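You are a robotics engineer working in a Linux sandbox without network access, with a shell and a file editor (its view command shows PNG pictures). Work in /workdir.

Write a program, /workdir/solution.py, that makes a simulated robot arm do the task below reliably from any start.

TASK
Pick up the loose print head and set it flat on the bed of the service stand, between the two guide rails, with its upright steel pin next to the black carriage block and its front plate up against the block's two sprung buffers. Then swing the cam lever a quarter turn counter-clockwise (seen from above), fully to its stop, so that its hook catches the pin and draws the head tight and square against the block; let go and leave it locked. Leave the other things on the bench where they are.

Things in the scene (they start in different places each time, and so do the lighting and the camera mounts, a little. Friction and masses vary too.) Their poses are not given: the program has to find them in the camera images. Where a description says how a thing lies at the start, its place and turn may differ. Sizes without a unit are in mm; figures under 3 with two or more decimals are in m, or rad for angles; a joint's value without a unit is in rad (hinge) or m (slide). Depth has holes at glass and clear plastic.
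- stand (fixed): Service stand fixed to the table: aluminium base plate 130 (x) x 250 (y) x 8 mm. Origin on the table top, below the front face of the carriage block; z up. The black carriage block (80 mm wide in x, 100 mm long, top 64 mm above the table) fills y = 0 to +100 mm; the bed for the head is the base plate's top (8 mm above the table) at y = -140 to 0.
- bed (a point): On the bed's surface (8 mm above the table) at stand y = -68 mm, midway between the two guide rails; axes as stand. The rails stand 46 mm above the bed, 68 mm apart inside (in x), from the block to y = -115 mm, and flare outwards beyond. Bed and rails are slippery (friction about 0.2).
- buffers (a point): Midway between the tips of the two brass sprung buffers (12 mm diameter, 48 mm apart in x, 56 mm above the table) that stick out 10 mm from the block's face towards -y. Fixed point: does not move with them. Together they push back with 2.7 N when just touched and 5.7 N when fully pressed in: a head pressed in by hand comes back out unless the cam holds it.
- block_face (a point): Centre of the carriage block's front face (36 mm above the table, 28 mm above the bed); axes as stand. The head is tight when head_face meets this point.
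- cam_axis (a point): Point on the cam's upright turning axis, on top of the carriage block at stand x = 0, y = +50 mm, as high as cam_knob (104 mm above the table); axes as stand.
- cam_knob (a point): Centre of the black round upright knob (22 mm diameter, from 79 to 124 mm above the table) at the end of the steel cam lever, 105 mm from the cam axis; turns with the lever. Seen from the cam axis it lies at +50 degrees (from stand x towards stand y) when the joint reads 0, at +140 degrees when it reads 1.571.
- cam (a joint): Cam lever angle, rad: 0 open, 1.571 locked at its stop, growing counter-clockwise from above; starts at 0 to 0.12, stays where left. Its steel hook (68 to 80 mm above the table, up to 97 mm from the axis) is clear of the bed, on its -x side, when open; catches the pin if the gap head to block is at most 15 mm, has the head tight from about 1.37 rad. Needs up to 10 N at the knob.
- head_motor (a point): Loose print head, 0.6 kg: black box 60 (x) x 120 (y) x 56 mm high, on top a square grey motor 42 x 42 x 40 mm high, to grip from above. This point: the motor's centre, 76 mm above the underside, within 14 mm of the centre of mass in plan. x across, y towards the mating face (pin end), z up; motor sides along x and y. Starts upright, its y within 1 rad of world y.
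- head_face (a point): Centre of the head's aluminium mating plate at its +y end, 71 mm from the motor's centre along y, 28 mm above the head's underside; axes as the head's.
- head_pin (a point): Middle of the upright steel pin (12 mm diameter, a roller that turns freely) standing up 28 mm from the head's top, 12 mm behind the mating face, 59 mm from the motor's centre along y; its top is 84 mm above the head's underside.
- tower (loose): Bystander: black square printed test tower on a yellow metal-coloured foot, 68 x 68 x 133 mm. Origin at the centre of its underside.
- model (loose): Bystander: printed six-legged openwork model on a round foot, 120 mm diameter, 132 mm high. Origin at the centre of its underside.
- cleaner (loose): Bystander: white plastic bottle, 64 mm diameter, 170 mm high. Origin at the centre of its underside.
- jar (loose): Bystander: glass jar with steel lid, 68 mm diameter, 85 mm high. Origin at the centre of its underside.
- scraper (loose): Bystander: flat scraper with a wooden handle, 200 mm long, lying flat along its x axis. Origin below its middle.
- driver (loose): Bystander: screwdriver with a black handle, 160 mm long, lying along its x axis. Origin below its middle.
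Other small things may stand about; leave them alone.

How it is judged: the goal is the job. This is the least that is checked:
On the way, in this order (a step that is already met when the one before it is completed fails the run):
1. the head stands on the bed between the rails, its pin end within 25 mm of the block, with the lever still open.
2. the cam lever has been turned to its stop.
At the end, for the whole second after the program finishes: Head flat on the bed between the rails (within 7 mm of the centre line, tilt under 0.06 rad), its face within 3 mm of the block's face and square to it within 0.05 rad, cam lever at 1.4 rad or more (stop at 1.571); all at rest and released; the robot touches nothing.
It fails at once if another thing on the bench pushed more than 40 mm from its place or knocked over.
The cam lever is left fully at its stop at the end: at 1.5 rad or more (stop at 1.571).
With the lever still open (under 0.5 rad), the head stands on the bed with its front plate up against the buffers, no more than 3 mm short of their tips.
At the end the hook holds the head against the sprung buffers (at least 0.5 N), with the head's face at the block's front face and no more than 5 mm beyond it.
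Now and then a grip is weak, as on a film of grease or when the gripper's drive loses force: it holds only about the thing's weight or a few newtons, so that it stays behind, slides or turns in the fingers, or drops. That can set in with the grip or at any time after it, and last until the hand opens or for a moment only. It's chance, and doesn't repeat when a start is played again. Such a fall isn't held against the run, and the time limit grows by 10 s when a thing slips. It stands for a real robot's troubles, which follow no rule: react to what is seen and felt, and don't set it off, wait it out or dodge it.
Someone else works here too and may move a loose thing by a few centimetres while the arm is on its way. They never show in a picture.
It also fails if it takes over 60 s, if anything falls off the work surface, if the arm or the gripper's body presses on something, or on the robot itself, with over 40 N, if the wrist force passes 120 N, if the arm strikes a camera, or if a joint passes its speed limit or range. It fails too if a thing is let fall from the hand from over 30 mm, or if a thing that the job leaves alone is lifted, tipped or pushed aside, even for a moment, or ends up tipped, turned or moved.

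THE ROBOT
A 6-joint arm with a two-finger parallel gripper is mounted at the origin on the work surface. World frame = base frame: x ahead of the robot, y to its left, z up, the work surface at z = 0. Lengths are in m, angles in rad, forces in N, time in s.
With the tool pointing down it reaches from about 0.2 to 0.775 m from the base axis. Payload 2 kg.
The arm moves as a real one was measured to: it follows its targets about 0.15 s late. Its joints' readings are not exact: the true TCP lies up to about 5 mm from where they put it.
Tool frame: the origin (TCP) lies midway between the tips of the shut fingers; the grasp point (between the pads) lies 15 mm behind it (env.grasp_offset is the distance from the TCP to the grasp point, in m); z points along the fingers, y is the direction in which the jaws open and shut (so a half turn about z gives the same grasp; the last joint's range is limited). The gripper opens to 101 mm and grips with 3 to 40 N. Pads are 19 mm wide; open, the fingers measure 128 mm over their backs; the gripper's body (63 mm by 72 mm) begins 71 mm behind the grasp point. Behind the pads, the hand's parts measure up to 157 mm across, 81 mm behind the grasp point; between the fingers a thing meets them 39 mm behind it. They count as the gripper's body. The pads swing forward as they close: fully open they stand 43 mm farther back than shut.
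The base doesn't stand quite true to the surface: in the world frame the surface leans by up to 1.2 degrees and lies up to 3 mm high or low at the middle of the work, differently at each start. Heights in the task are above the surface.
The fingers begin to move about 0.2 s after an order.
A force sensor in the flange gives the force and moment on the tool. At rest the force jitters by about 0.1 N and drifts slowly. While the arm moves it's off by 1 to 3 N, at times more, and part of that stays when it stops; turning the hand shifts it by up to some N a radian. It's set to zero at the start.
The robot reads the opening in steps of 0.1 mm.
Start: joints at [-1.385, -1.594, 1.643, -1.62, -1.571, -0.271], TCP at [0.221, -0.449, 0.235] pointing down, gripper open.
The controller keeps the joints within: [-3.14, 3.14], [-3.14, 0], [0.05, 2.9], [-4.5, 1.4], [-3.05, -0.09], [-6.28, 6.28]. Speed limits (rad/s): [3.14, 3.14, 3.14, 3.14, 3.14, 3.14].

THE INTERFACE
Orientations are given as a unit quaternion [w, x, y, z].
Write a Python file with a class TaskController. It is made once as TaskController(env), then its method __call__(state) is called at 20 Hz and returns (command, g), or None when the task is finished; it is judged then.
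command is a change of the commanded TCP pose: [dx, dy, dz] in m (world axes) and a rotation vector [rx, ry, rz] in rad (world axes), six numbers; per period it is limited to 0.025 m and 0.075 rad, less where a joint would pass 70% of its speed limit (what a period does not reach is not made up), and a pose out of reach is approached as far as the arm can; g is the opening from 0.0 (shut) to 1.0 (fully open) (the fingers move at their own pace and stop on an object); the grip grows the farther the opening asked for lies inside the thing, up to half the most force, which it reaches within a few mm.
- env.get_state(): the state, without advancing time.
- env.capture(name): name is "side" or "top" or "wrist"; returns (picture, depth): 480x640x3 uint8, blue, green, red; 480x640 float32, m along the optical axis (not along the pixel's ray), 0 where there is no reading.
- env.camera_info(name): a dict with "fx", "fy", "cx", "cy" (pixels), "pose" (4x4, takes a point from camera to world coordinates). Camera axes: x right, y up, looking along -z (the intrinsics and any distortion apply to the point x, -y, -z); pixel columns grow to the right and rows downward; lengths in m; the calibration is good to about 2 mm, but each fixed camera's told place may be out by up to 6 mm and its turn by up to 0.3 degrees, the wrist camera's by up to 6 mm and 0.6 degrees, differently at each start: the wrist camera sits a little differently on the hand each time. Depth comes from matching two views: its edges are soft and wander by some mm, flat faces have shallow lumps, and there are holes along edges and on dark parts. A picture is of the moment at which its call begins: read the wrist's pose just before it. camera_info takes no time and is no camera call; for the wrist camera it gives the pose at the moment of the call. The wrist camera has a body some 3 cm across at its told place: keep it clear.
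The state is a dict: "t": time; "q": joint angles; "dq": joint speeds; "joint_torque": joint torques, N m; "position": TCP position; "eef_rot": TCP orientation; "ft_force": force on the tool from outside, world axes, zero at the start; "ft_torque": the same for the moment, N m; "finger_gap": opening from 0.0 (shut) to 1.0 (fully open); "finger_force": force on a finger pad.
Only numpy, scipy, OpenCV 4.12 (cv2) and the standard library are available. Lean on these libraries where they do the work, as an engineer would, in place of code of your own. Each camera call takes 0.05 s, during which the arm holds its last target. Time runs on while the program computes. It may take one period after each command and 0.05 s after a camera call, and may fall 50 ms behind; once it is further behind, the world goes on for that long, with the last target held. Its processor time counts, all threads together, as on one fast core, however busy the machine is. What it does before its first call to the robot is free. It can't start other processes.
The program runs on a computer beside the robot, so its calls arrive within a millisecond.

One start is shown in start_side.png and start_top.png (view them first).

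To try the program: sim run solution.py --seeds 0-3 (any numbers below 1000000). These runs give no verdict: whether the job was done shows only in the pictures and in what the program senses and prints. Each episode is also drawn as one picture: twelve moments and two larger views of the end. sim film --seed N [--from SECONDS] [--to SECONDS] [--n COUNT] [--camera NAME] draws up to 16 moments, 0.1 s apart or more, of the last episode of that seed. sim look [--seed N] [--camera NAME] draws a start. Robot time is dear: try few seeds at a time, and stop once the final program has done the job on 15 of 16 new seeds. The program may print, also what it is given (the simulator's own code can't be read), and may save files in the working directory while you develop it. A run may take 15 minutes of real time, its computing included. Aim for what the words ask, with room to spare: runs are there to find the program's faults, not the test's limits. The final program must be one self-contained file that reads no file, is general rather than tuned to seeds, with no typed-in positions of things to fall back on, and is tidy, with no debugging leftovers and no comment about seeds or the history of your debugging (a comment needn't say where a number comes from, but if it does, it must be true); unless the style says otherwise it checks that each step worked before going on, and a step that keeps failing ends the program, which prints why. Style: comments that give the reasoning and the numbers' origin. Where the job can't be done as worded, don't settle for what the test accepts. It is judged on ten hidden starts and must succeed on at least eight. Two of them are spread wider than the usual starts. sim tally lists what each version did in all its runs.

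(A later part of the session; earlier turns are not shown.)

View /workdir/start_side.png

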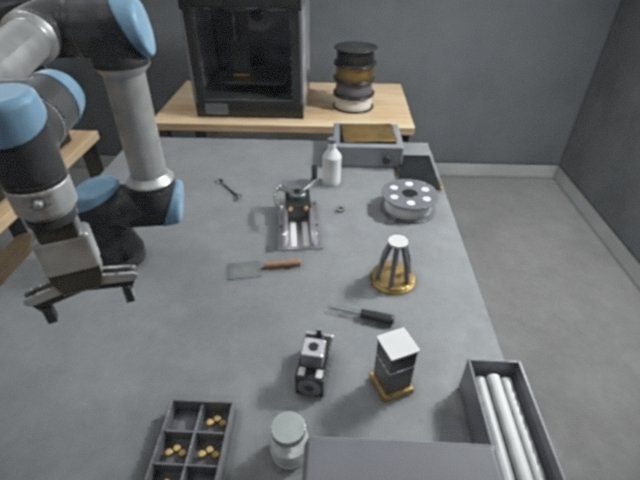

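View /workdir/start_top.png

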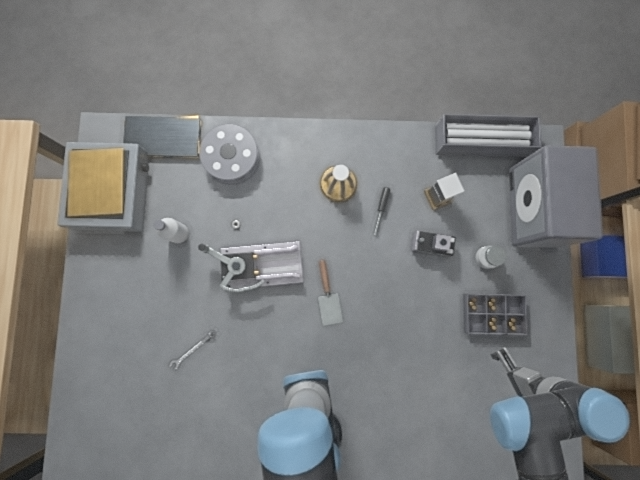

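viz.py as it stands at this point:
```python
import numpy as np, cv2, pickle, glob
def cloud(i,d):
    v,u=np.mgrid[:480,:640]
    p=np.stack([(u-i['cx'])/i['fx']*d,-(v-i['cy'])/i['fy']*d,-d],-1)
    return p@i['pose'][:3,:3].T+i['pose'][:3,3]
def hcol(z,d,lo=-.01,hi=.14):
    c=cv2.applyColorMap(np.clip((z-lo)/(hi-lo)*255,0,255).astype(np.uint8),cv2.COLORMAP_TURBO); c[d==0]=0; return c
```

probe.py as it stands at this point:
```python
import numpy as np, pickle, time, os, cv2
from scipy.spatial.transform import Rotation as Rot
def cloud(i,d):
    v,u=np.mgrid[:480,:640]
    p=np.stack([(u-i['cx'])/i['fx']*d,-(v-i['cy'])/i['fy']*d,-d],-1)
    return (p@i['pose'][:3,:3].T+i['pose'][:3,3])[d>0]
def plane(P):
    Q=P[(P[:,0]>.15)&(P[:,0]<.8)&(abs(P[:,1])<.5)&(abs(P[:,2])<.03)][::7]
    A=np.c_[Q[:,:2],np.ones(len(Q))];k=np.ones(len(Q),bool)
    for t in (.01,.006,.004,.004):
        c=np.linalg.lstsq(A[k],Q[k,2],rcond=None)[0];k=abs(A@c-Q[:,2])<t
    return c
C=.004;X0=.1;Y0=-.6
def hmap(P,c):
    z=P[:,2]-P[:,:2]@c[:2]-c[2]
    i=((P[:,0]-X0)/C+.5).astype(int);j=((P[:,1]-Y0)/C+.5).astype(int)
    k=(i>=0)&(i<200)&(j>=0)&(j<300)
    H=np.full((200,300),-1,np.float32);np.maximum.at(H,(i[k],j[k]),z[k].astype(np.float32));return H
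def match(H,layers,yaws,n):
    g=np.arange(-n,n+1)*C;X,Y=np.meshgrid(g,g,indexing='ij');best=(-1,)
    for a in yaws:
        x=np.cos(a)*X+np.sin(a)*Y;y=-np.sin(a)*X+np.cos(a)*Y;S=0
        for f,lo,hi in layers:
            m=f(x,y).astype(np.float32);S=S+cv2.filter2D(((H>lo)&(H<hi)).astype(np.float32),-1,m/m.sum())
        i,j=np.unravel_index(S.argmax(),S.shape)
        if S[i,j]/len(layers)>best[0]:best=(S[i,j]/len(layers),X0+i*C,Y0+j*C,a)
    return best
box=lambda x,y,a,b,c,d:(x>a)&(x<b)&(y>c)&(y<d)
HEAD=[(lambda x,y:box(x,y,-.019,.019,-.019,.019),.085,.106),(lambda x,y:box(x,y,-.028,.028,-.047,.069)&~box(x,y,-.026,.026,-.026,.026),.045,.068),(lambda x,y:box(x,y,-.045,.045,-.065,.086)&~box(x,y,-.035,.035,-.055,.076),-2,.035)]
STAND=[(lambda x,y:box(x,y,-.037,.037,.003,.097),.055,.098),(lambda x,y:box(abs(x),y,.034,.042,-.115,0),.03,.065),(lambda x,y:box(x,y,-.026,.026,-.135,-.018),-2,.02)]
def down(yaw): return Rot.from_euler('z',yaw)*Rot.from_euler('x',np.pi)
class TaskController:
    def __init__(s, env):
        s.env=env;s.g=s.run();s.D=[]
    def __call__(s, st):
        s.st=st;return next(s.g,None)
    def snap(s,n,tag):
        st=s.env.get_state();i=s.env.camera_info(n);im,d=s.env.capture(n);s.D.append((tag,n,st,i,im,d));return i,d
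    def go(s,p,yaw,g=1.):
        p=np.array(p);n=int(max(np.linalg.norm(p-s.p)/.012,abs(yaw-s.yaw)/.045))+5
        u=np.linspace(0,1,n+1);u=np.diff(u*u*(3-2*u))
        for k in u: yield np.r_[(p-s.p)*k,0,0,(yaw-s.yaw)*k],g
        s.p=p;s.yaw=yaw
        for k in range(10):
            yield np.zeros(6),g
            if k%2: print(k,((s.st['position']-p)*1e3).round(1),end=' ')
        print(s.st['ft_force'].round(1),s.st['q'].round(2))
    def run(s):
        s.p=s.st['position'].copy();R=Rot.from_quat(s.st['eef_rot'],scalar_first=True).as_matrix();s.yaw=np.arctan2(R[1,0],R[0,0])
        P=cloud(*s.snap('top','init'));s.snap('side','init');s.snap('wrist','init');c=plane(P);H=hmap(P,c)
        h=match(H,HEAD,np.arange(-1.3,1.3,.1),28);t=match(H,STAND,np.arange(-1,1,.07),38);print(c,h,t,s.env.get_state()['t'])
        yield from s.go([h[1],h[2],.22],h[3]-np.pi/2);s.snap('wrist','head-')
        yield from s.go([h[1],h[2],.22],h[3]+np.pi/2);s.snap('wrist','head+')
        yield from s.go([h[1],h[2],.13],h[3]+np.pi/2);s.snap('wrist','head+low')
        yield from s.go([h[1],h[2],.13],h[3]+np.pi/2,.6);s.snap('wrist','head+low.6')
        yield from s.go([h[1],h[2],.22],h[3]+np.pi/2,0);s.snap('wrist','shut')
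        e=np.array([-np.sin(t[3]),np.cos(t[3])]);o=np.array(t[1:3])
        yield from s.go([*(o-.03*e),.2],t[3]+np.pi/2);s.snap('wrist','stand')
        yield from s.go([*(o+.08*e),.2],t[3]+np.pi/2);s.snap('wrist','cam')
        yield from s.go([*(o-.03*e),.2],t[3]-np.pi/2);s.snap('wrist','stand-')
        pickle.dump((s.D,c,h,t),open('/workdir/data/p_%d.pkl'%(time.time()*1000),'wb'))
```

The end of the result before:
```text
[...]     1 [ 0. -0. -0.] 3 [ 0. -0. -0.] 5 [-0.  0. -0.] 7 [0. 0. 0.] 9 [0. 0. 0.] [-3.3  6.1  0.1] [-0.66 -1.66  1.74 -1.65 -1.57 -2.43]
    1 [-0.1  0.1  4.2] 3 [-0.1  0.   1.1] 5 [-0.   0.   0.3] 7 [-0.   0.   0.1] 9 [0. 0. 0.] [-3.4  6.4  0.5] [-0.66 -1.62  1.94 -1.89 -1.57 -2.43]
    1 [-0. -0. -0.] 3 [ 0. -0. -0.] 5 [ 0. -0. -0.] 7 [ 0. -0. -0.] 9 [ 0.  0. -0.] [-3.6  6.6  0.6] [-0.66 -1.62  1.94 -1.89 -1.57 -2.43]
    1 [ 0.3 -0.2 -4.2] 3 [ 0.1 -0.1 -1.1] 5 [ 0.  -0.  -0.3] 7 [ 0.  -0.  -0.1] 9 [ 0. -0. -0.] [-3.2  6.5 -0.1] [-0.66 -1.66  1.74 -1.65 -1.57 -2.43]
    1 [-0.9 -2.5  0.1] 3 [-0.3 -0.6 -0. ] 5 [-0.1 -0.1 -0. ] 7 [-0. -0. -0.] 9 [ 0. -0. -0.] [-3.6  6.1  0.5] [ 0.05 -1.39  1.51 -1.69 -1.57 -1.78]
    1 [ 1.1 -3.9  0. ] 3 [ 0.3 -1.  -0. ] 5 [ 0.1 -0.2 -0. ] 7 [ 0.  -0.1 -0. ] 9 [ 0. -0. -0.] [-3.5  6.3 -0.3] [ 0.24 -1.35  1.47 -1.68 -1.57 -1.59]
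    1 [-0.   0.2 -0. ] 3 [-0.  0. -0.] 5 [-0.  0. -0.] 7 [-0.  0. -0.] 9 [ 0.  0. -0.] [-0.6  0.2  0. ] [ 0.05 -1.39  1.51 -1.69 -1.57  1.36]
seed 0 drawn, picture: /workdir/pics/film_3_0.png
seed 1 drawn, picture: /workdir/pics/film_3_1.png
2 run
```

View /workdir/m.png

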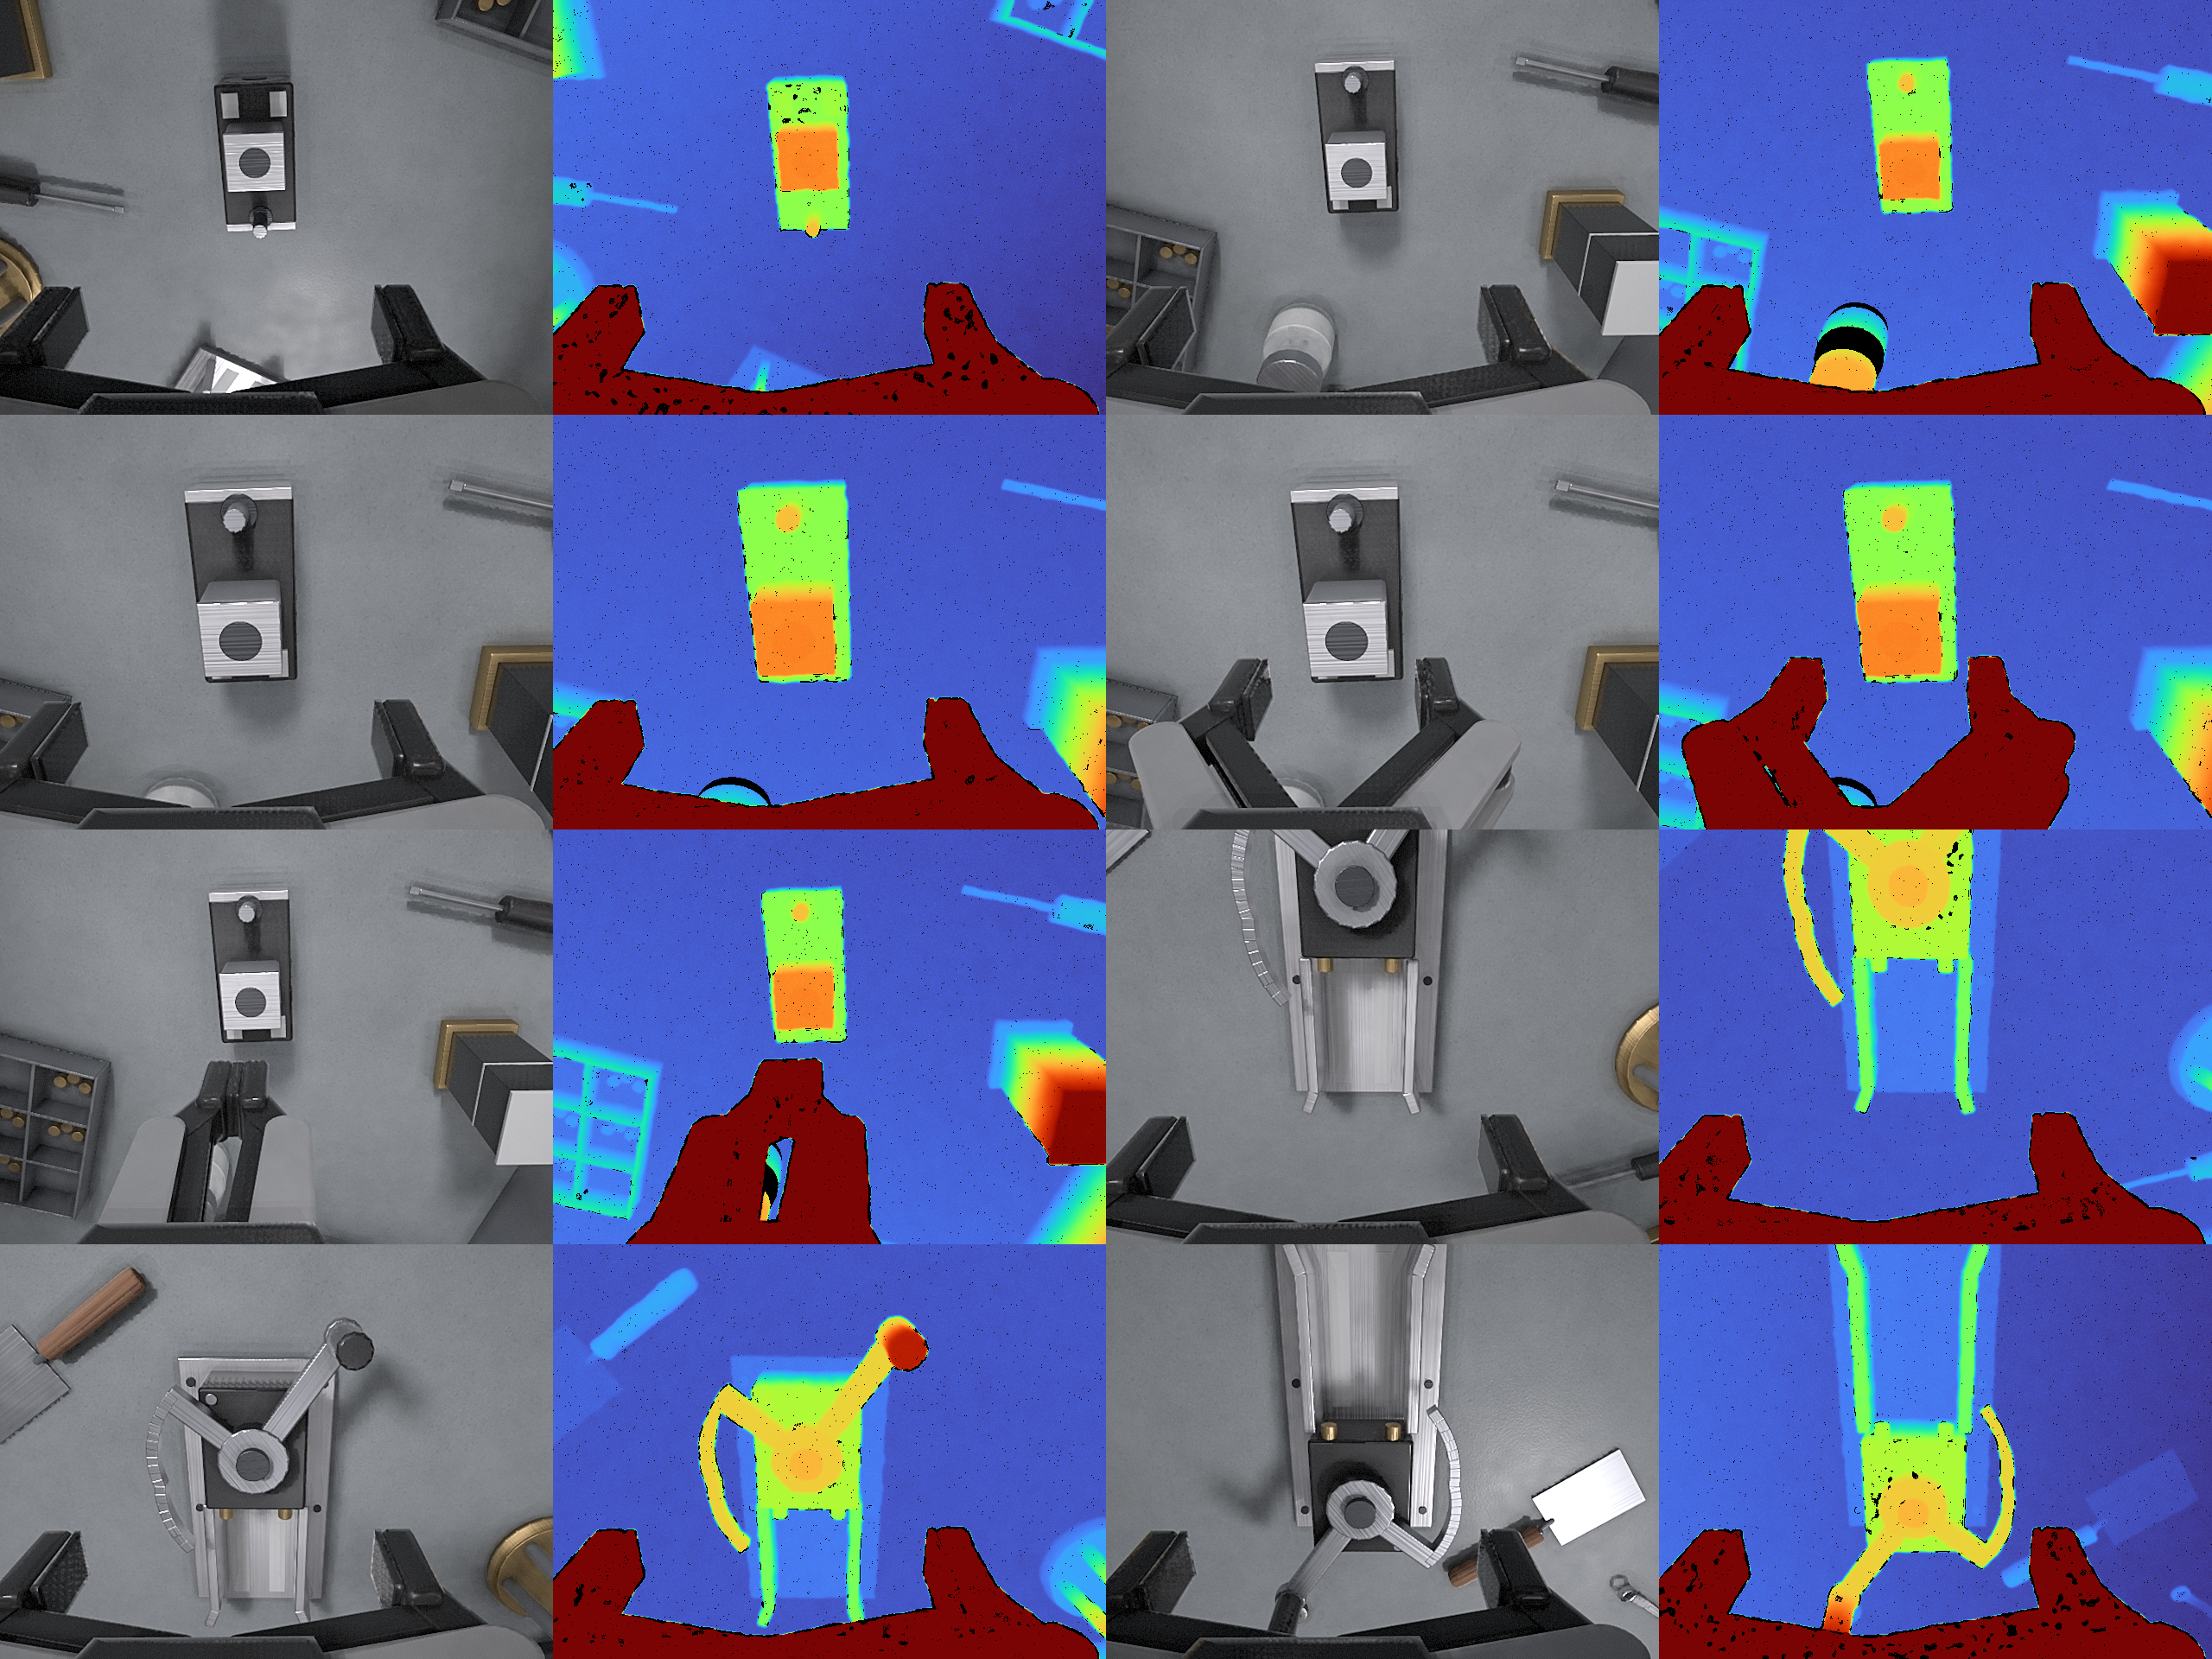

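```bash
cd /workdir; cat > o.py <<'E'
from viz import *
from scipy.spatial.transform import Rotation as Rot
def ortho(Q,col,a,b,lo,hi,s=3000,order=None):
    W=int((hi[0]-lo[0])*s);Hh=int((hi[1]-lo[1])*s);im=np.zeros((Hh,W,3),np.uint8)
    u=((Q[:,a]-lo[0])*s).astype(int);v=Hh-1-((Q[:,b]-lo[1])*s).astype(int);k=(u>=0)&(u<W)&(v>=0)&(v<Hh)
    if order is None: order=np.arange(len(Q))
    o=order[k[order]]
    for du in (0,1):
      for dv in (0,1): im[np.minimum(v[o]+dv,Hh-1),np.minimum(u[o]+du,W-1)]=col[o]
    for x in np.arange(np.ceil(lo[0]*50),hi[0]*50)/50:
        X=int((x-lo[0])*s);im[::4,min(X,W-1)]=255;cv2.putText(im,'%d'%round(x*1e3),(X,12),0,.4,(255,255,255))
    for x in np.arange(np.ceil(lo[1]*50),hi[1]*50)/50:
        X=Hh-1-int((x-lo[1])*s);im[X,::4]=255;cv2.putText(im,'%d'%round(x*1e3),(0,X),0,.4,(255,255,255))
    return im
if __name__=='__main__':
  rows=[]
  for f in sorted(glob.glob('data/p_*')):
    D,c,h,t=pickle.load(open(f,'rb'));r=[]
    for tag,n,st,i,im,d in D:
        if n=='wrist' and tag in('head+low','head+low.6','shut'):
            R=Rot.from_quat(st['eef_rot'],scalar_first=True).as_matrix()
            Q=(cloud(i,d)[d>0]-st['position'])@R; Q=Q[Q[:,2]<.015]
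            print(tag,st['finger_gap'],((i['pose'][:3,3]-st['position'])@R).round(4))
            col=hcol(Q[:,0][None],np.ones((1,len(Q))),0,.03)[0]
            r.append(ortho(Q*[1,1,-1],col,1,2,(-.07,-.01),(.07,.08),4500))
    rows.append(np.hstack(r))
  cv2.imwrite('m.png',np.vstack(rows))
  D,c,h,t=pickle.load(open(sorted(glob.glob('data/p_*'))[0],'rb'));r=[]
  for tag,n,st,i,im,d in D:
    if tag in('stand','cam','head+low'):
        o=h if tag[0]=='h' else t
        P=cloud(i,d)[d>0];P[:,2]-=P[:,:2]@c[:2]+c[2];Q=(P-[o[1],o[2],0])@Rot.from_euler('z',o[3]).as_matrix();Q=Q[Q[:,2]<.14]
        col=hcol(Q[:,2][None],np.ones((1,len(Q))))[0]
        a=ortho(Q,col,0,1,(-.1,-.16),(.1,.16),order=np.argsort(Q[:,2]))
        k=(Q[:,1]<-.02)&(Q[:,1]>-.11) if tag=='stand' else abs(Q[:,0])<(.01 if tag[0]=='h' else .1)
        b=ortho(Q[k],col[k],0 if tag=='stand' else 1,2,*(((-.1,-.01),(.1,.13)) if tag!='cam' else ((-.04,-.01),(.16,.13))))
        r.append(np.vstack([a[:,:599],b[:419,:599]]))
  cv2.imwrite('m2.png',np.hstack(r))
E
python3 o.py
```

View /workdir/m.png

View /workdir/m2.png

```text
head+low 1.0 [ 0.0884  0.0203 -0.1745]
head+low.6 0.6000000000000001 [ 0.0884  0.0203 -0.1745]
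shut -0.0 [ 0.0884  0.0203 -0.1745]
head+low 1.0 [ 0.0884  0.0203 -0.1745]
head+low.6 0.6000000000000001 [ 0.0884  0.0203 -0.1745]
shut -0.0 [ 0.0884  0.0203 -0.1745]
```

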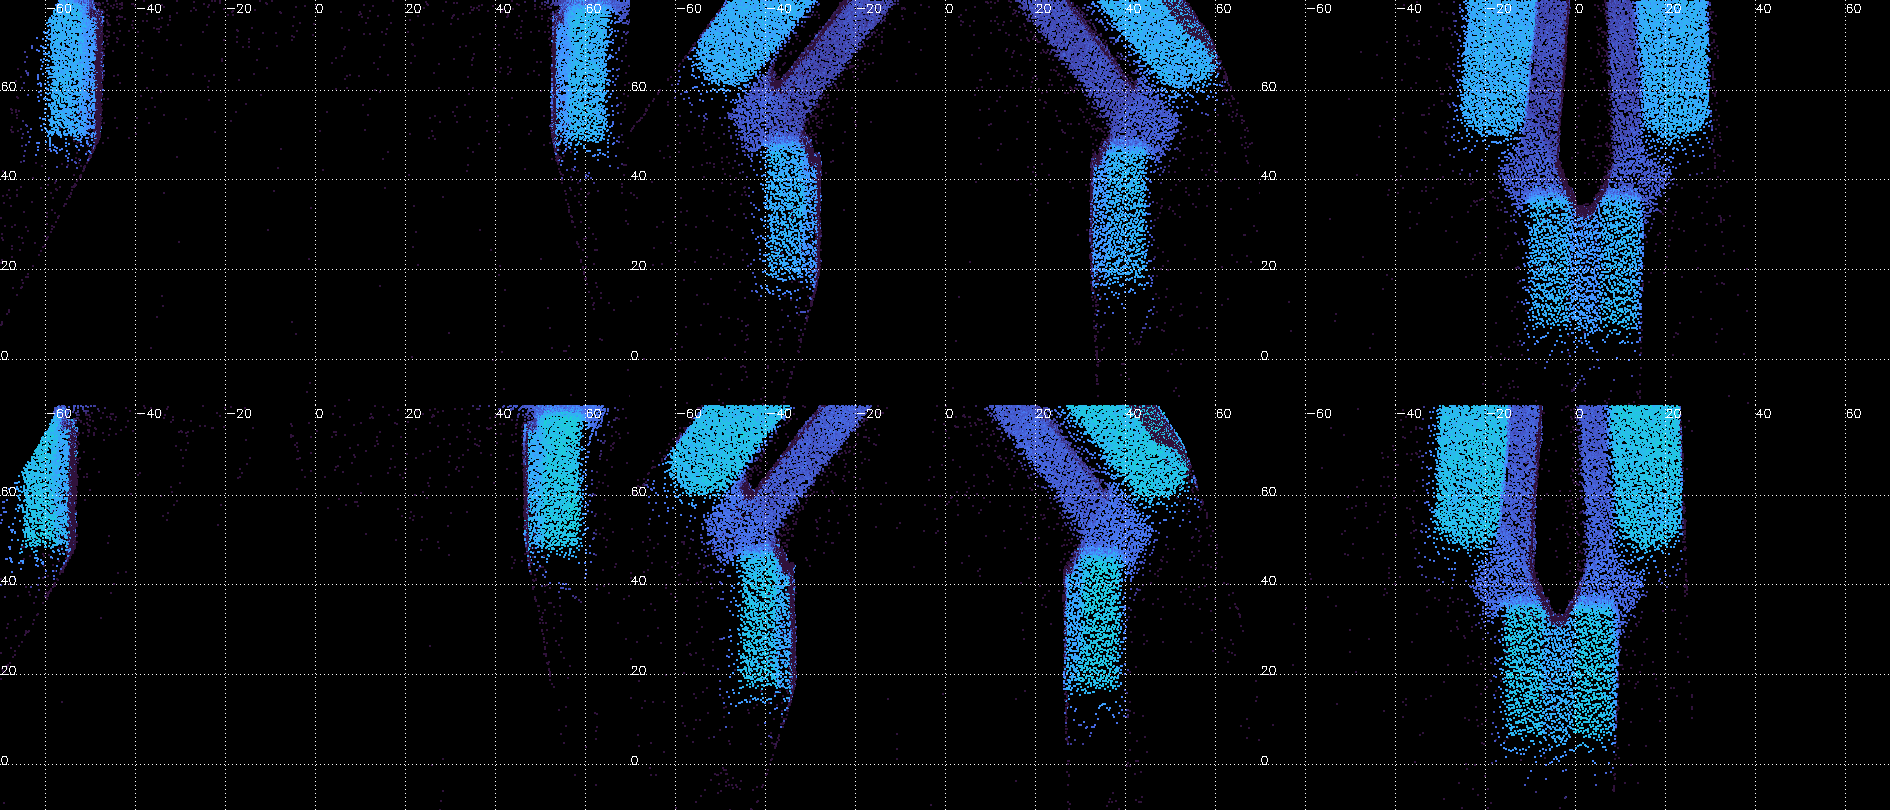

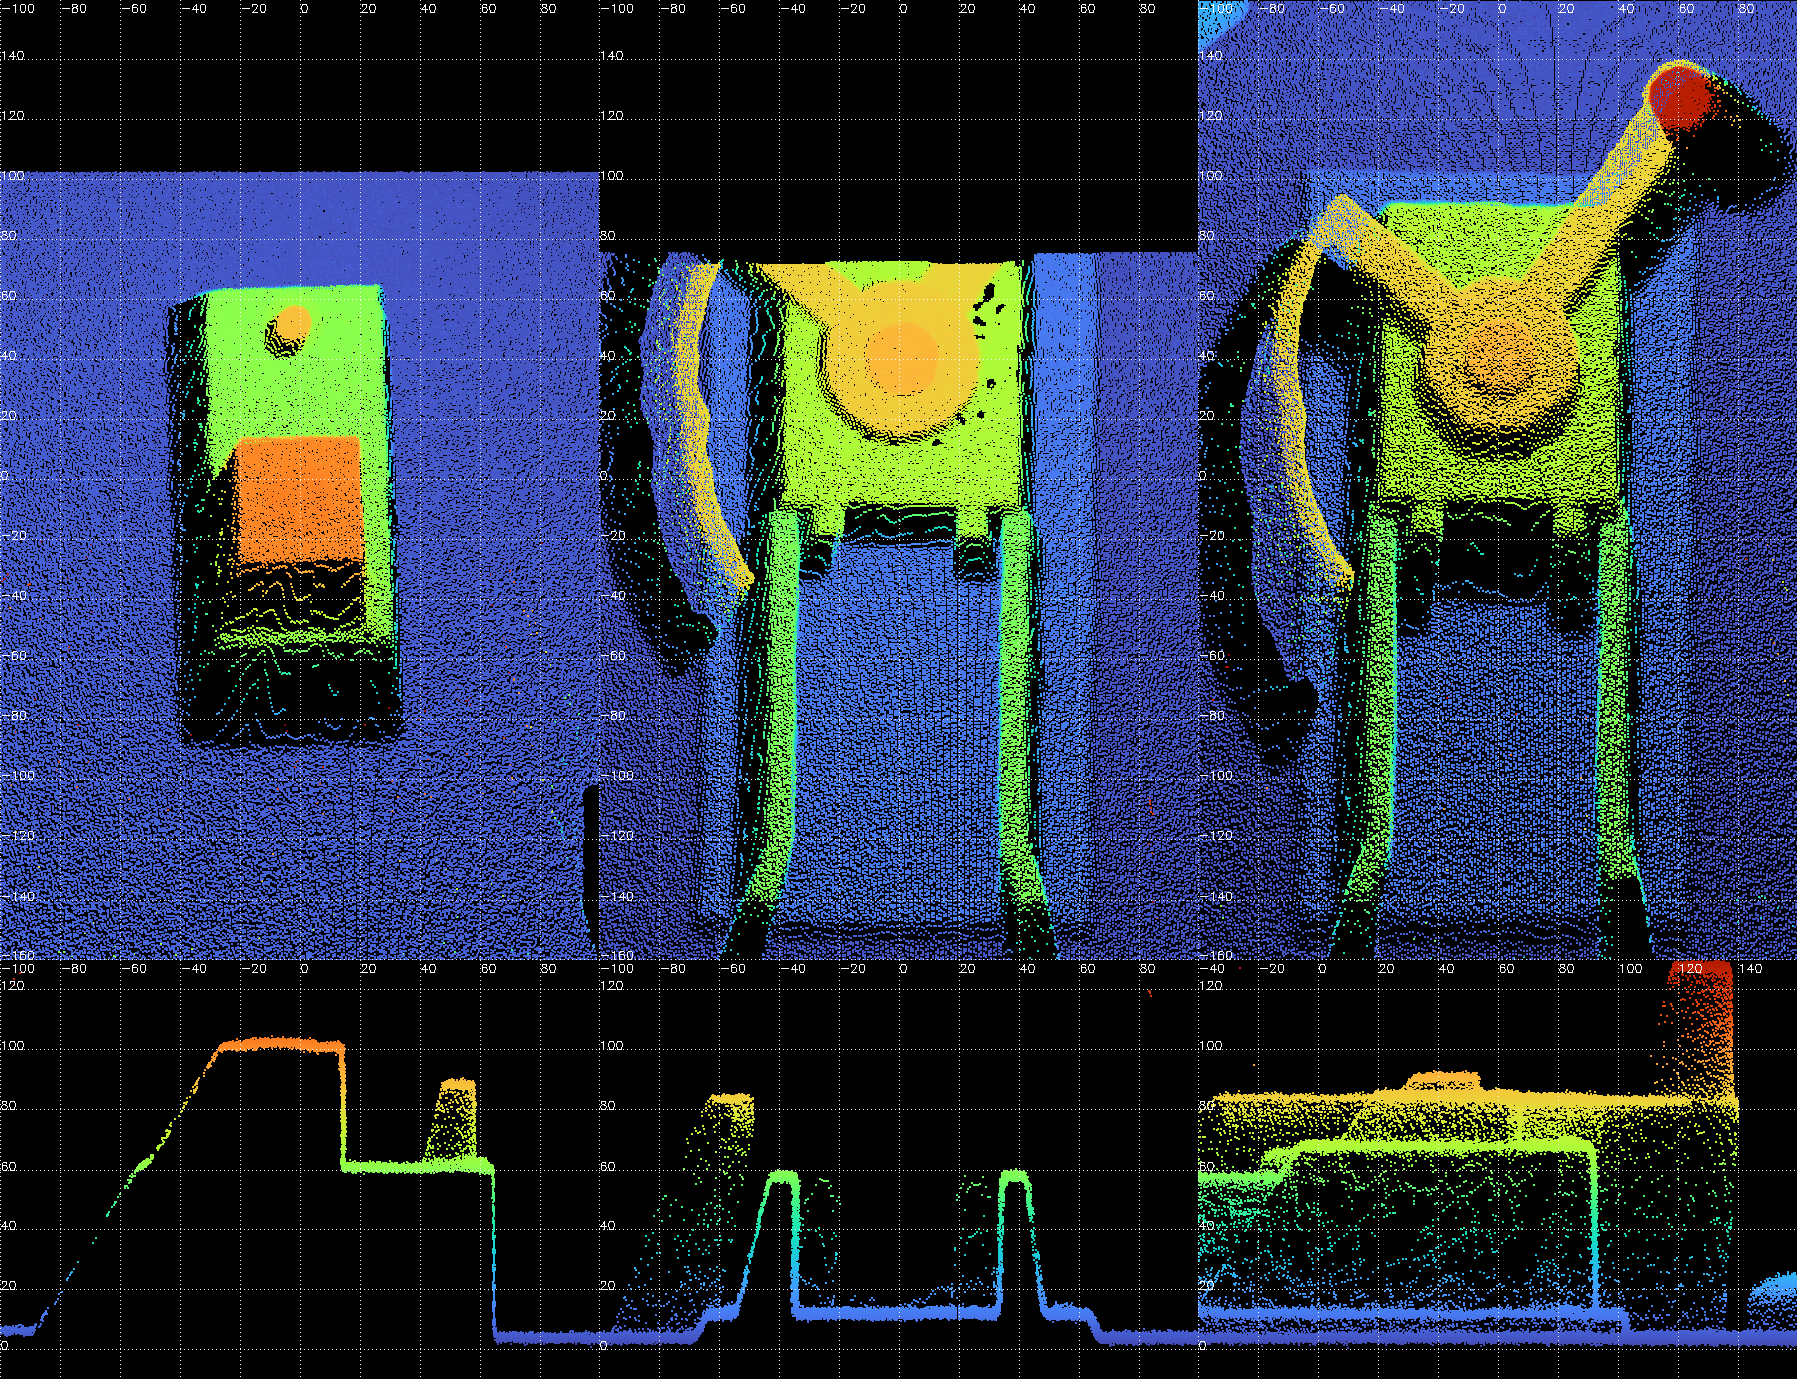

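```bash
cd /workdir; cat > part1.py <<'E'
"""Seat the loose print head on the service stand and lock it with the cam lever.

Plan
  1. The top camera finds stand and head roughly (height-map templates).
  2. The wrist camera measures each closely (outline fit). The head is measured again once
     it is in the hand, so it is placed by the difference of two readings of one camera
     and the errors of that camera and of the arm largely cancel.
  3. The head is carried low, round other things, in through the flared ends of the rails,
     set down and slid up to the buffers.
  4. The knob is taken loosely between the pads and led round until the stop is felt.
Every step is checked by sight or by force, and repeated if it did not work.

Units are m, rad, N and s. Poses are 4x4 matrices. Sizes come from the task text unless
marked "measured", which means read from the wrist camera's depth pictures.
"""
from collections import namedtuple

import cv2
import numpy as np
from scipy.optimize import least_squares
from scipy.spatial.transform import Rotation

# ---------------------------------------------------------------- the things
# An upright prism: centre, half sizes and corner radius in plan; the height of what
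# surrounds its foot, and of its top.
Prism = namedtuple("Prism", "x y hx hy radius foot top")

# Head frame: on the underside, below the motor's centre, y towards the mating face.
HEAD_FACE = 0.071
HEAD_BODY = Prism(0, 0.011, 0.030, 0.060, 0, 0, 0.056)
HEAD_MOTOR = Prism(0, 0, 0.021, 0.021, 0, 0.056, 0.096)
HEAD_PIN = Prism(0, 0.059, 0.006, 0.006, 0.006, 0.056, 0.084)
HEAD = (HEAD_BODY, HEAD_MOTOR, HEAD_PIN)

# Stand frame: on the table, below the block's front face, the bed towards -y.
BED = 0.008
BUFFER = 0.010
CAM_AXIS = np.array([0.0, 0.050])
PLATE = Prism(0, -0.015, 0.065, 0.125, 0, 0, BED)
BLOCK = Prism(0, 0.050, 0.040, 0.050, 0, BED, 0.064)
# The rails are 68 mm apart inside and 10 mm thick (measured).
RAILS = tuple(Prism(s * 0.039, -0.0575, 0.005, 0.0575, 0, BED, 0.054) for s in (-1, 1))
HUB = Prism(*CAM_AXIS, 0.026, 0.026, 0.026, 0.064, 0.080)  # radius measured
STAND = (PLATE, BLOCK, HUB) + RAILS
KNOB_ARM = 0.105
KNOB_TOP = 0.124
KNOB_OPEN = np.radians(50)
CAM_STOP = np.pi / 2

# Height maps cover the arm's reach (0.775 m) in front of the base, with a cell a little
# larger than a pixel of the top camera on the table (3 mm).
CELL = 0.004
MAP_ORIGIN = np.array([0.05, -0.70])
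MAP_SHAPE = (200, 350)
UNSEEN = -1.0


# ---------------------------------------------------------------- poses
def pose(xyz=(0, 0, 0), yaw=0.0, rotvec=None):
    T = np.eye(4)
    T[:3, :3] = Rotation.from_rotvec((0, 0, yaw) if rotvec is None else rotvec).as_matrix()
    T[:3, 3] = xyz
    return T


def inv(T):
    return np.linalg.inv(T)


def apply(T, points):
    return points @ T[:3, :3].T + T[:3, 3]


def yaw_of(T):
    return np.arctan2(T[1, 0], T[0, 0])


def tilt_of(T):
    return np.arccos(min(1.0, T[2, 2]))


def wrap(angle):
    return (angle + np.pi) % (2 * np.pi) - np.pi


def difference(A, B):
    """Shift and rotation vector, in the common frame, that take pose A to pose B."""
    return B[:3, 3] - A[:3, 3], Rotation.from_matrix(B[:3, :3] @ A[:3, :3].T).as_rotvec()


def moved(T, shift=(0, 0, 0), turn=(0, 0, 0)):
    """T shifted, and turned about its own origin; both in the axes that T is given in."""
    out = T.copy()
    out[:3, :3] = Rotation.from_rotvec(turn).as_matrix() @ T[:3, :3]
    out[:3, 3] += shift
    return out


def hand(xyz, yaw=np.pi / 2):
    """Tool pointing down, the camera's side (tool x) towards yaw, the jaws across it."""
    return pose(xyz, yaw) @ pose(rotvec=(np.pi, 0, 0))


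# ---------------------------------------------------------------- seeing
class View:
    """One depth picture as world points."""

    def __init__(self, depth, info, camera):
        rows, cols = np.nonzero(depth > 0)
        d = depth[rows, cols]
        local = np.column_stack([(cols - info["cx"]) / info["fx"] * d,
                                 (info["cy"] - rows) / info["fy"] * d, -d])
        self.depth = depth
        self.pixels = np.column_stack([rows, cols])
        self.points = apply(camera, local)
        self.eye = camera[:3, 3]

    def solid_points(self):
        """The points without those that the matching smears across a large step in depth."""
        kernel = np.ones((3, 3), np.uint8)
        near = cv2.erode(np.where(self.depth > 0, self.depth, 9).astype(np.float32), kernel)
        step = cv2.dilate(self.depth, kernel) - near
        return self.points[(step < 0.04 * self.depth)[tuple(self.pixels.T)]]


def table_frame(points):
    """Frame with the work surface as its z = 0 plane, and x and y nearly the world's."""
    # A lean of 1.2 degrees keeps the surface within 30 mm of world z = 0.
    near = points[(np.abs(points - (0.45, 0, 0)) < (0.3, 0.5, 0.03)).all(axis=1)][::7]
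    rows = np.column_stack([near[:, :2], np.ones(len(near))])
    keep = np.ones(len(near), bool)
    for band in (0.010, 0.006, 0.004, 0.004):
        plane = np.linalg.lstsq(rows[keep], near[keep, 2], rcond=None)[0]
        keep = np.abs(rows @ plane - near[:, 2]) < band
    return pose((0, 0, plane[2]), rotvec=(plane[1], -plane[0], 0))


def cells_of(xy):
    """Map indices of places in plan; places off the map fall into its border cells."""
    ij = np.clip(np.rint((xy - MAP_ORIGIN) / CELL).astype(int), 0, np.subtract(MAP_SHAPE, 1))
    return ij[..., 0], ij[..., 1]


def height_map(points):
    heights = np.full(MAP_SHAPE, UNSEEN, np.float32)
    np.maximum.at(heights, cells_of(points[:, :2]), points[:, 2].astype(np.float32))
    return heights


def outline_distance(part, points):
    """Signed distance in plan from the prism's outline, negative inside."""
    dx = np.abs(points[..., 0] - part.x) - part.hx + part.radius
    dy = np.abs(points[..., 1] - part.y) - part.hy + part.radius
    outside = np.hypot(np.maximum(dx, 0), np.maximum(dy, 0))
    return outside + np.minimum(np.maximum(dx, dy), 0) - part.radius


def head_layers(xy):
    """Template as (area, lowest, highest): the motor, the box round it, a free rim."""
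    body, motor = outline_distance(HEAD_BODY, xy), outline_distance(HEAD_MOTOR, xy)
    # The upper limits leave room for a head that stands on the 8 mm bed.
    return [(motor < -0.002, 0.086, 0.114),
            ((body < -0.002) & (motor > 0.005), 0.046, 0.074),
            ((body > 0.005) & (body < 0.015), 2 * UNSEEN, 0.035)]


def stand_layers(xy):
    """Template as (area, lowest, highest): block with cam, the rails, the bed between."""
    rails = np.minimum(*(outline_distance(rail, xy) for rail in RAILS))
    bed = (np.abs(xy[..., 0]) < 0.026) & (np.abs(xy[..., 1] + 0.076) < 0.058)
    return [(outline_distance(BLOCK, xy) < -0.003, 0.054, 0.098),
            (rails < -0.001, 0.030, 0.066),
            (bed, 2 * UNSEEN, 0.022)]


def match(heights, layers, yaws, near=None, reach=0.0):
    """Best (score from 0 to 1, pose) of a template, everywhere or within reach of near."""
    half = 35  # cells: both templates fit within 140 mm of their origins
    first, last = np.zeros(2, int), np.array(MAP_SHAPE)
    if near is not None:
        centre, span = np.array(cells_of(near[:2])), half + int(reach / CELL)
        first, last = np.maximum(centre - span, 0), np.minimum(centre + span + 1, last)
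    window = heights[first[0]:last[0], first[1]:last[1]]
    axis = np.arange(-half, half + 1) * CELL
    grid = np.stack(np.meshgrid(axis, axis, indexing="ij"), axis=-1)
    best = (-1.0, None)
    for yaw in yaws:
        scores = [cv2.filter2D(((window > low) & (window < high)).astype(np.float32), -1,
                               (area / area.sum()).astype(np.float32),
                               borderType=cv2.BORDER_CONSTANT)
                  for area, low, high in layers(grid @ pose(yaw=yaw)[:2, :2])]
        score = np.mean(scores, axis=0)
        cell = np.unravel_index(score.argmax(), score.shape)
        if score[cell] > best[0]:
            best = (score[cell], pose((*(MAP_ORIGIN + (first + cell) * CELL), 0), yaw))
    return best


def wall_error(part, points, eye):
    """Distance from the prism's outline, for points half way down a step in depth.

    On a wall that faces the camera such a point lies on the wall. Behind a hidden wall it
    is smeared along the ray through the top edge, so it is slid back up that ray. The
    smaller of the two distances is the one that applies.
    """
    share = (part.top - points[:, 2:]) / (eye[2] - points[:, 2:])
    return np.minimum(outline_distance(part, points),
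                      outline_distance(part, points + share * (eye - points)))


def thinned(points, count):
    return points[::len(points) // count + 1]


def refine(parts, guess, view):
    """Fit all six freedoms of a thing made of prisms; None if the picture doesn't bear it out.

    Walls fix the place in plan, tops the height and tilt. The gate narrows from the error
    of a template match to about twice the noise of the depth.
    """
    local = apply(inv(guess), view.points)
    points = view.points[(outline_distance(parts[0], local) < 0.05) & (local[:, 2] < 0.12)]
    points = thinned(points, 40000)
    T = guess
    for gate in (0.010, 0.005, 0.0025):
        local, eye = apply(inv(T), points), apply(inv(T), view.eye)
        walls, tops = [], []
        for part in parts:
            rise = part.top - part.foot
            band = local[np.abs(local[:, 2] - part.foot - rise / 2) < 0.2 * rise]
            # A step lower than the gate can't be told from a wrong height yet.
            band = band[(np.abs(wall_error(part, band, eye)) < gate) & (rise > 2 * gate)]
            level = local[np.abs(local[:, 2] - part.top) < 1.5 * gate]
            walls.append(thinned(band, 300))
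            tops.append(thinned(level[outline_distance(part, level) < -0.003], 200))
        if sum(map(len, walls)) < 100 or sum(len(top) > 30 for top in tops) < 2:
            return None

        def errors(step):
            S = pose(step[:3], rotvec=step[3:])
            return np.concatenate(
                [wall_error(p, apply(S, w), apply(S, eye)) for p, w in zip(parts, walls)]
                + [apply(S, t)[:, 2] - p.top for p, t in zip(parts, tops)])

        fit = least_squares(errors, np.zeros(6), loss="soft_l1", f_scale=0.0007,
                            x_scale=[0.001] * 3 + [0.02] * 3, ftol=1e-3, max_nfev=10)
        T = T @ inv(pose(fit.x[:3], rotvec=fit.x[3:]))
    # Points that fall within the last gate by chance are 1.25 mm off in the median.
    return T if np.median(np.abs(fit.fun)) < 0.0009 else None


def lever_angle(stand, view):
    """The cam's angle from the top of its knob, or None if that isn't in the picture."""
    local = apply(inv(stand), view.points)
    top = local[np.abs(local[:, 2] - KNOB_TOP) < 0.004, :2] - CAM_AXIS
    top = top[(np.abs(np.hypot(*top.T) - KNOB_ARM) < 0.014) & (top[:, 1] > 0.04)]
    if len(top) < 100:
        return None
    top = top[np.hypot(*(top - np.median(top, axis=0)).T) < 0.015]
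    x, y = top.mean(axis=0)
    return np.arctan2(y, x) - KNOB_OPEN
E
cat > t1.py <<'E'
from part1 import *
import pickle,glob,time
np.set_printoptions(precision=4,suppress=True)
def desc(T): return 'None' if T is None else '%s yaw %.4f n %s'%((T[:3,3]*1e3).round(1),yaw_of(T),T[:2,2])
for f in sorted(glob.glob('data/p_*')):
    D,c,h,t=pickle.load(open(f,'rb'))
    for tag,n,st,i,im,d in D:
        t0=time.process_time();v=View(d,i,i['pose'])
        if n=='top':
            tb=table_frame(v.points);H=height_map(apply(inv(tb),v.solid_points()))
            hs,hh=match(H,head_layers,np.arange(-3.14,3.14,.15));ss,s=match(H,stand_layers,np.arange(-3.14,3.14,.1));print(hs,desc(tb@hh),ss,desc(tb@s),time.process_time()-t0)
            print(desc(refine(HEAD,tb@hh,v)),desc(refine(STAND,tb@s,v)))
        if n!='wrist' or tag=='init':continue
        H=height_map(apply(inv(tb),v.solid_points()))
        if tag[:4] in('head','shut'):
            sc,g=match(H,head_layers,np.arange(-3.14,3.14,.15),hh[:3,3],.06);T=refine(HEAD,tb@g,v);print(tag,sc,desc(T),time.process_time()-t0)
        else:
            sc,g=match(H,stand_layers,yaw_of(s)+np.arange(-.1,.11,.05),s[:3,3],.03);T=refine(STAND,tb@g,v);print(tag,sc,desc(T),lever_angle(T,v),time.process_time()-t0)
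            L=apply(inv(T),v.points);e=apply(inv(T),v.eye)
            for p in STAND:
                b=L[abs(L[:,2]-(p.foot+p.top)/2)<.2*(p.top-p.foot)];w=wall_error(p,b,e);k=L[(abs(L[:,2]-p.top)<.004)&(outline_distance(p,L)<-.003)]
                print('     wall %.2f top %.2f'%(1e3*np.median(w[abs(w)<.003]),1e3*np.median(k[:,2]-p.top)),end='')
            print()
        if tag in('head+low.6',):
            R=Rotation.from_quat(st['eef_rot'],scalar_first=True).as_matrix();Q=(v.points-st['position'])@R
            for sg in(-1,1):
                q=Q[(Q[:,2]>-.04)&(Q[:,2]<-.022)&(abs(Q[:,0])<.03)&(abs(Q[:,1]*sg-.037)<.02)]
                side=q[q[:,0]>np.percentile(q[:,0],70)-.002]
                print('   finger',len(q),np.median(side[:,0]),np.percentile(side[:,1],[2,50,98]), R[:2,0])
E
python3 t1.py
```

```text
0.93339807 [ 538.  -316.     0.4] yaw 0.3100 n [ 0.0014 -0.0124] 0.9848837 [502.   76.    5.4] yaw -0.2400 n [ 0.0014 -0.0124] 1.972329734
None None
head- 0.8176256 [ 535.5 -316.4    6. ] yaw 0.3292 n [-0.0177 -0.0032] 0.6524412370000001
head+ 0.8669179 [ 537.4 -323.1    5.9] yaw 0.3315 n [-0.0022  0.0022] 0.6764763160000005
head+low 0.8549147 [ 537.9 -322.4    6. ] yaw 0.3326 n [-0.004 -0.002] 0.6416410609999996
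head+low.6 0.82147974 [ 537.4 -322.5    5.9] yaw 0.3302 n [0.0025 0.0004] 0.6469155429999995
   finger 1839 0.006569085468250216 [-0.0399 -0.0334 -0.0281] [-0.2955  0.9553]
   finger 1280 0.006638745330599793 [0.0327 0.0384 0.0444] [-0.2955  0.9553]
shut 0.8349363 [ 537.3 -323.4    6. ] yaw 0.3300 n [-0.0011  0.0041] 0.6602948890000002
stand 0.94951946 [500.1  67.2   9.5] yaw -0.2431 n [-0.0011 -0.0126] None 0.38376683200000006
     wall -0.37 top 0.08     wall -0.12 top -0.30     wall 0.01 top 0.82     wall -0.25 top -0.04     wall -0.18 top -0.11
cam 0.99067193 [502.1  76.9   9.9] yaw -0.2403 n [ 0.0002 -0.0152] 0.1110797302969847 0.3850180129999998
     wall -0.22 top 0.00     wall -0.05 top -0.30     wall -0.25 top 0.69     wall -0.01 top -0.19     wall 0.12 top -0.15
stand- 0.9222099 [501.9  74.3   9.7] yaw -0.2389 n [-0.0203 -0.0135] None 0.36671490799999873
     wall -0.33 top 0.02     wall -0.43 top -0.47     wall -1.37 top 0.58     wall -0.15 top 0.00     wall -0.19 top -0.10
0.9625368 [ 437.9 -172.     2.1] yaw 0.1601 n [ 0.0193 -0.0032] 0.96185446 [549.9 192.    1.1] yaw 0.2601 n [ 0.0193 -0.0032] 1.8806896040000005
None None
head- 0.809433 [ 451.3 -180.1    7.9] yaw 0.2054 n [0.006  0.0131] 0.6543276809999998
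head+ 0.8890481 [ 443.8 -187.     7.6] yaw 0.2117 n [0.015  0.0058] 0.6504025880000004
head+low 0.8361967 [ 443.7 -186.8    7.5] yaw 0.2066 n [0.0112 0.0084] 0.6726696749999999
head+low.6 0.80719495 [ 444.1 -186.9    7.7] yaw 0.2092 n [0.0068 0.0097] 0.643524888
   finger 2093 0.007342080383215373 [-0.0455 -0.0388 -0.0338] [-0.1987  0.9801]
   finger 1203 0.007744988175069389 [0.0269 0.0325 0.0387] [-0.1987  0.9801]
shut 0.8679201 [ 444.1 -187.2    7.6] yaw 0.2048 n [0.0081 0.0076] 0.6331670210000002
stand 0.9505022 [560.7 174.    5.7] yaw 0.2269 n [0.0082 0.0013] None 0.369657857
     wall -0.57 top 0.12     wall -0.26 top -0.30     wall 0.06 top 0.79     wall -0.11 top -0.08     wall 0.03 top -0.12
cam 0.98017865 [558.5 183.2   6.3] yaw 0.2258 n [ 0.0113 -0.0009] 0.05325345257404124 0.38425016199999895
     wall -0.37 top 0.03     wall -0.01 top -0.36     wall -0.28 top 0.70     wall 0.00 top -0.05     wall -0.04 top -0.06
stand- 0.92274046 [567.6 182.8   5.9] yaw 0.2278 n [ 0.0048 -0.0073] 0.05721116524480174 0.36631318700000115
     wall -0.33 top 0.19     wall -0.56 top -0.37     wall -0.60 top 0.63     wall 0.07 top -0.05     wall -0.20 top 0.02
```

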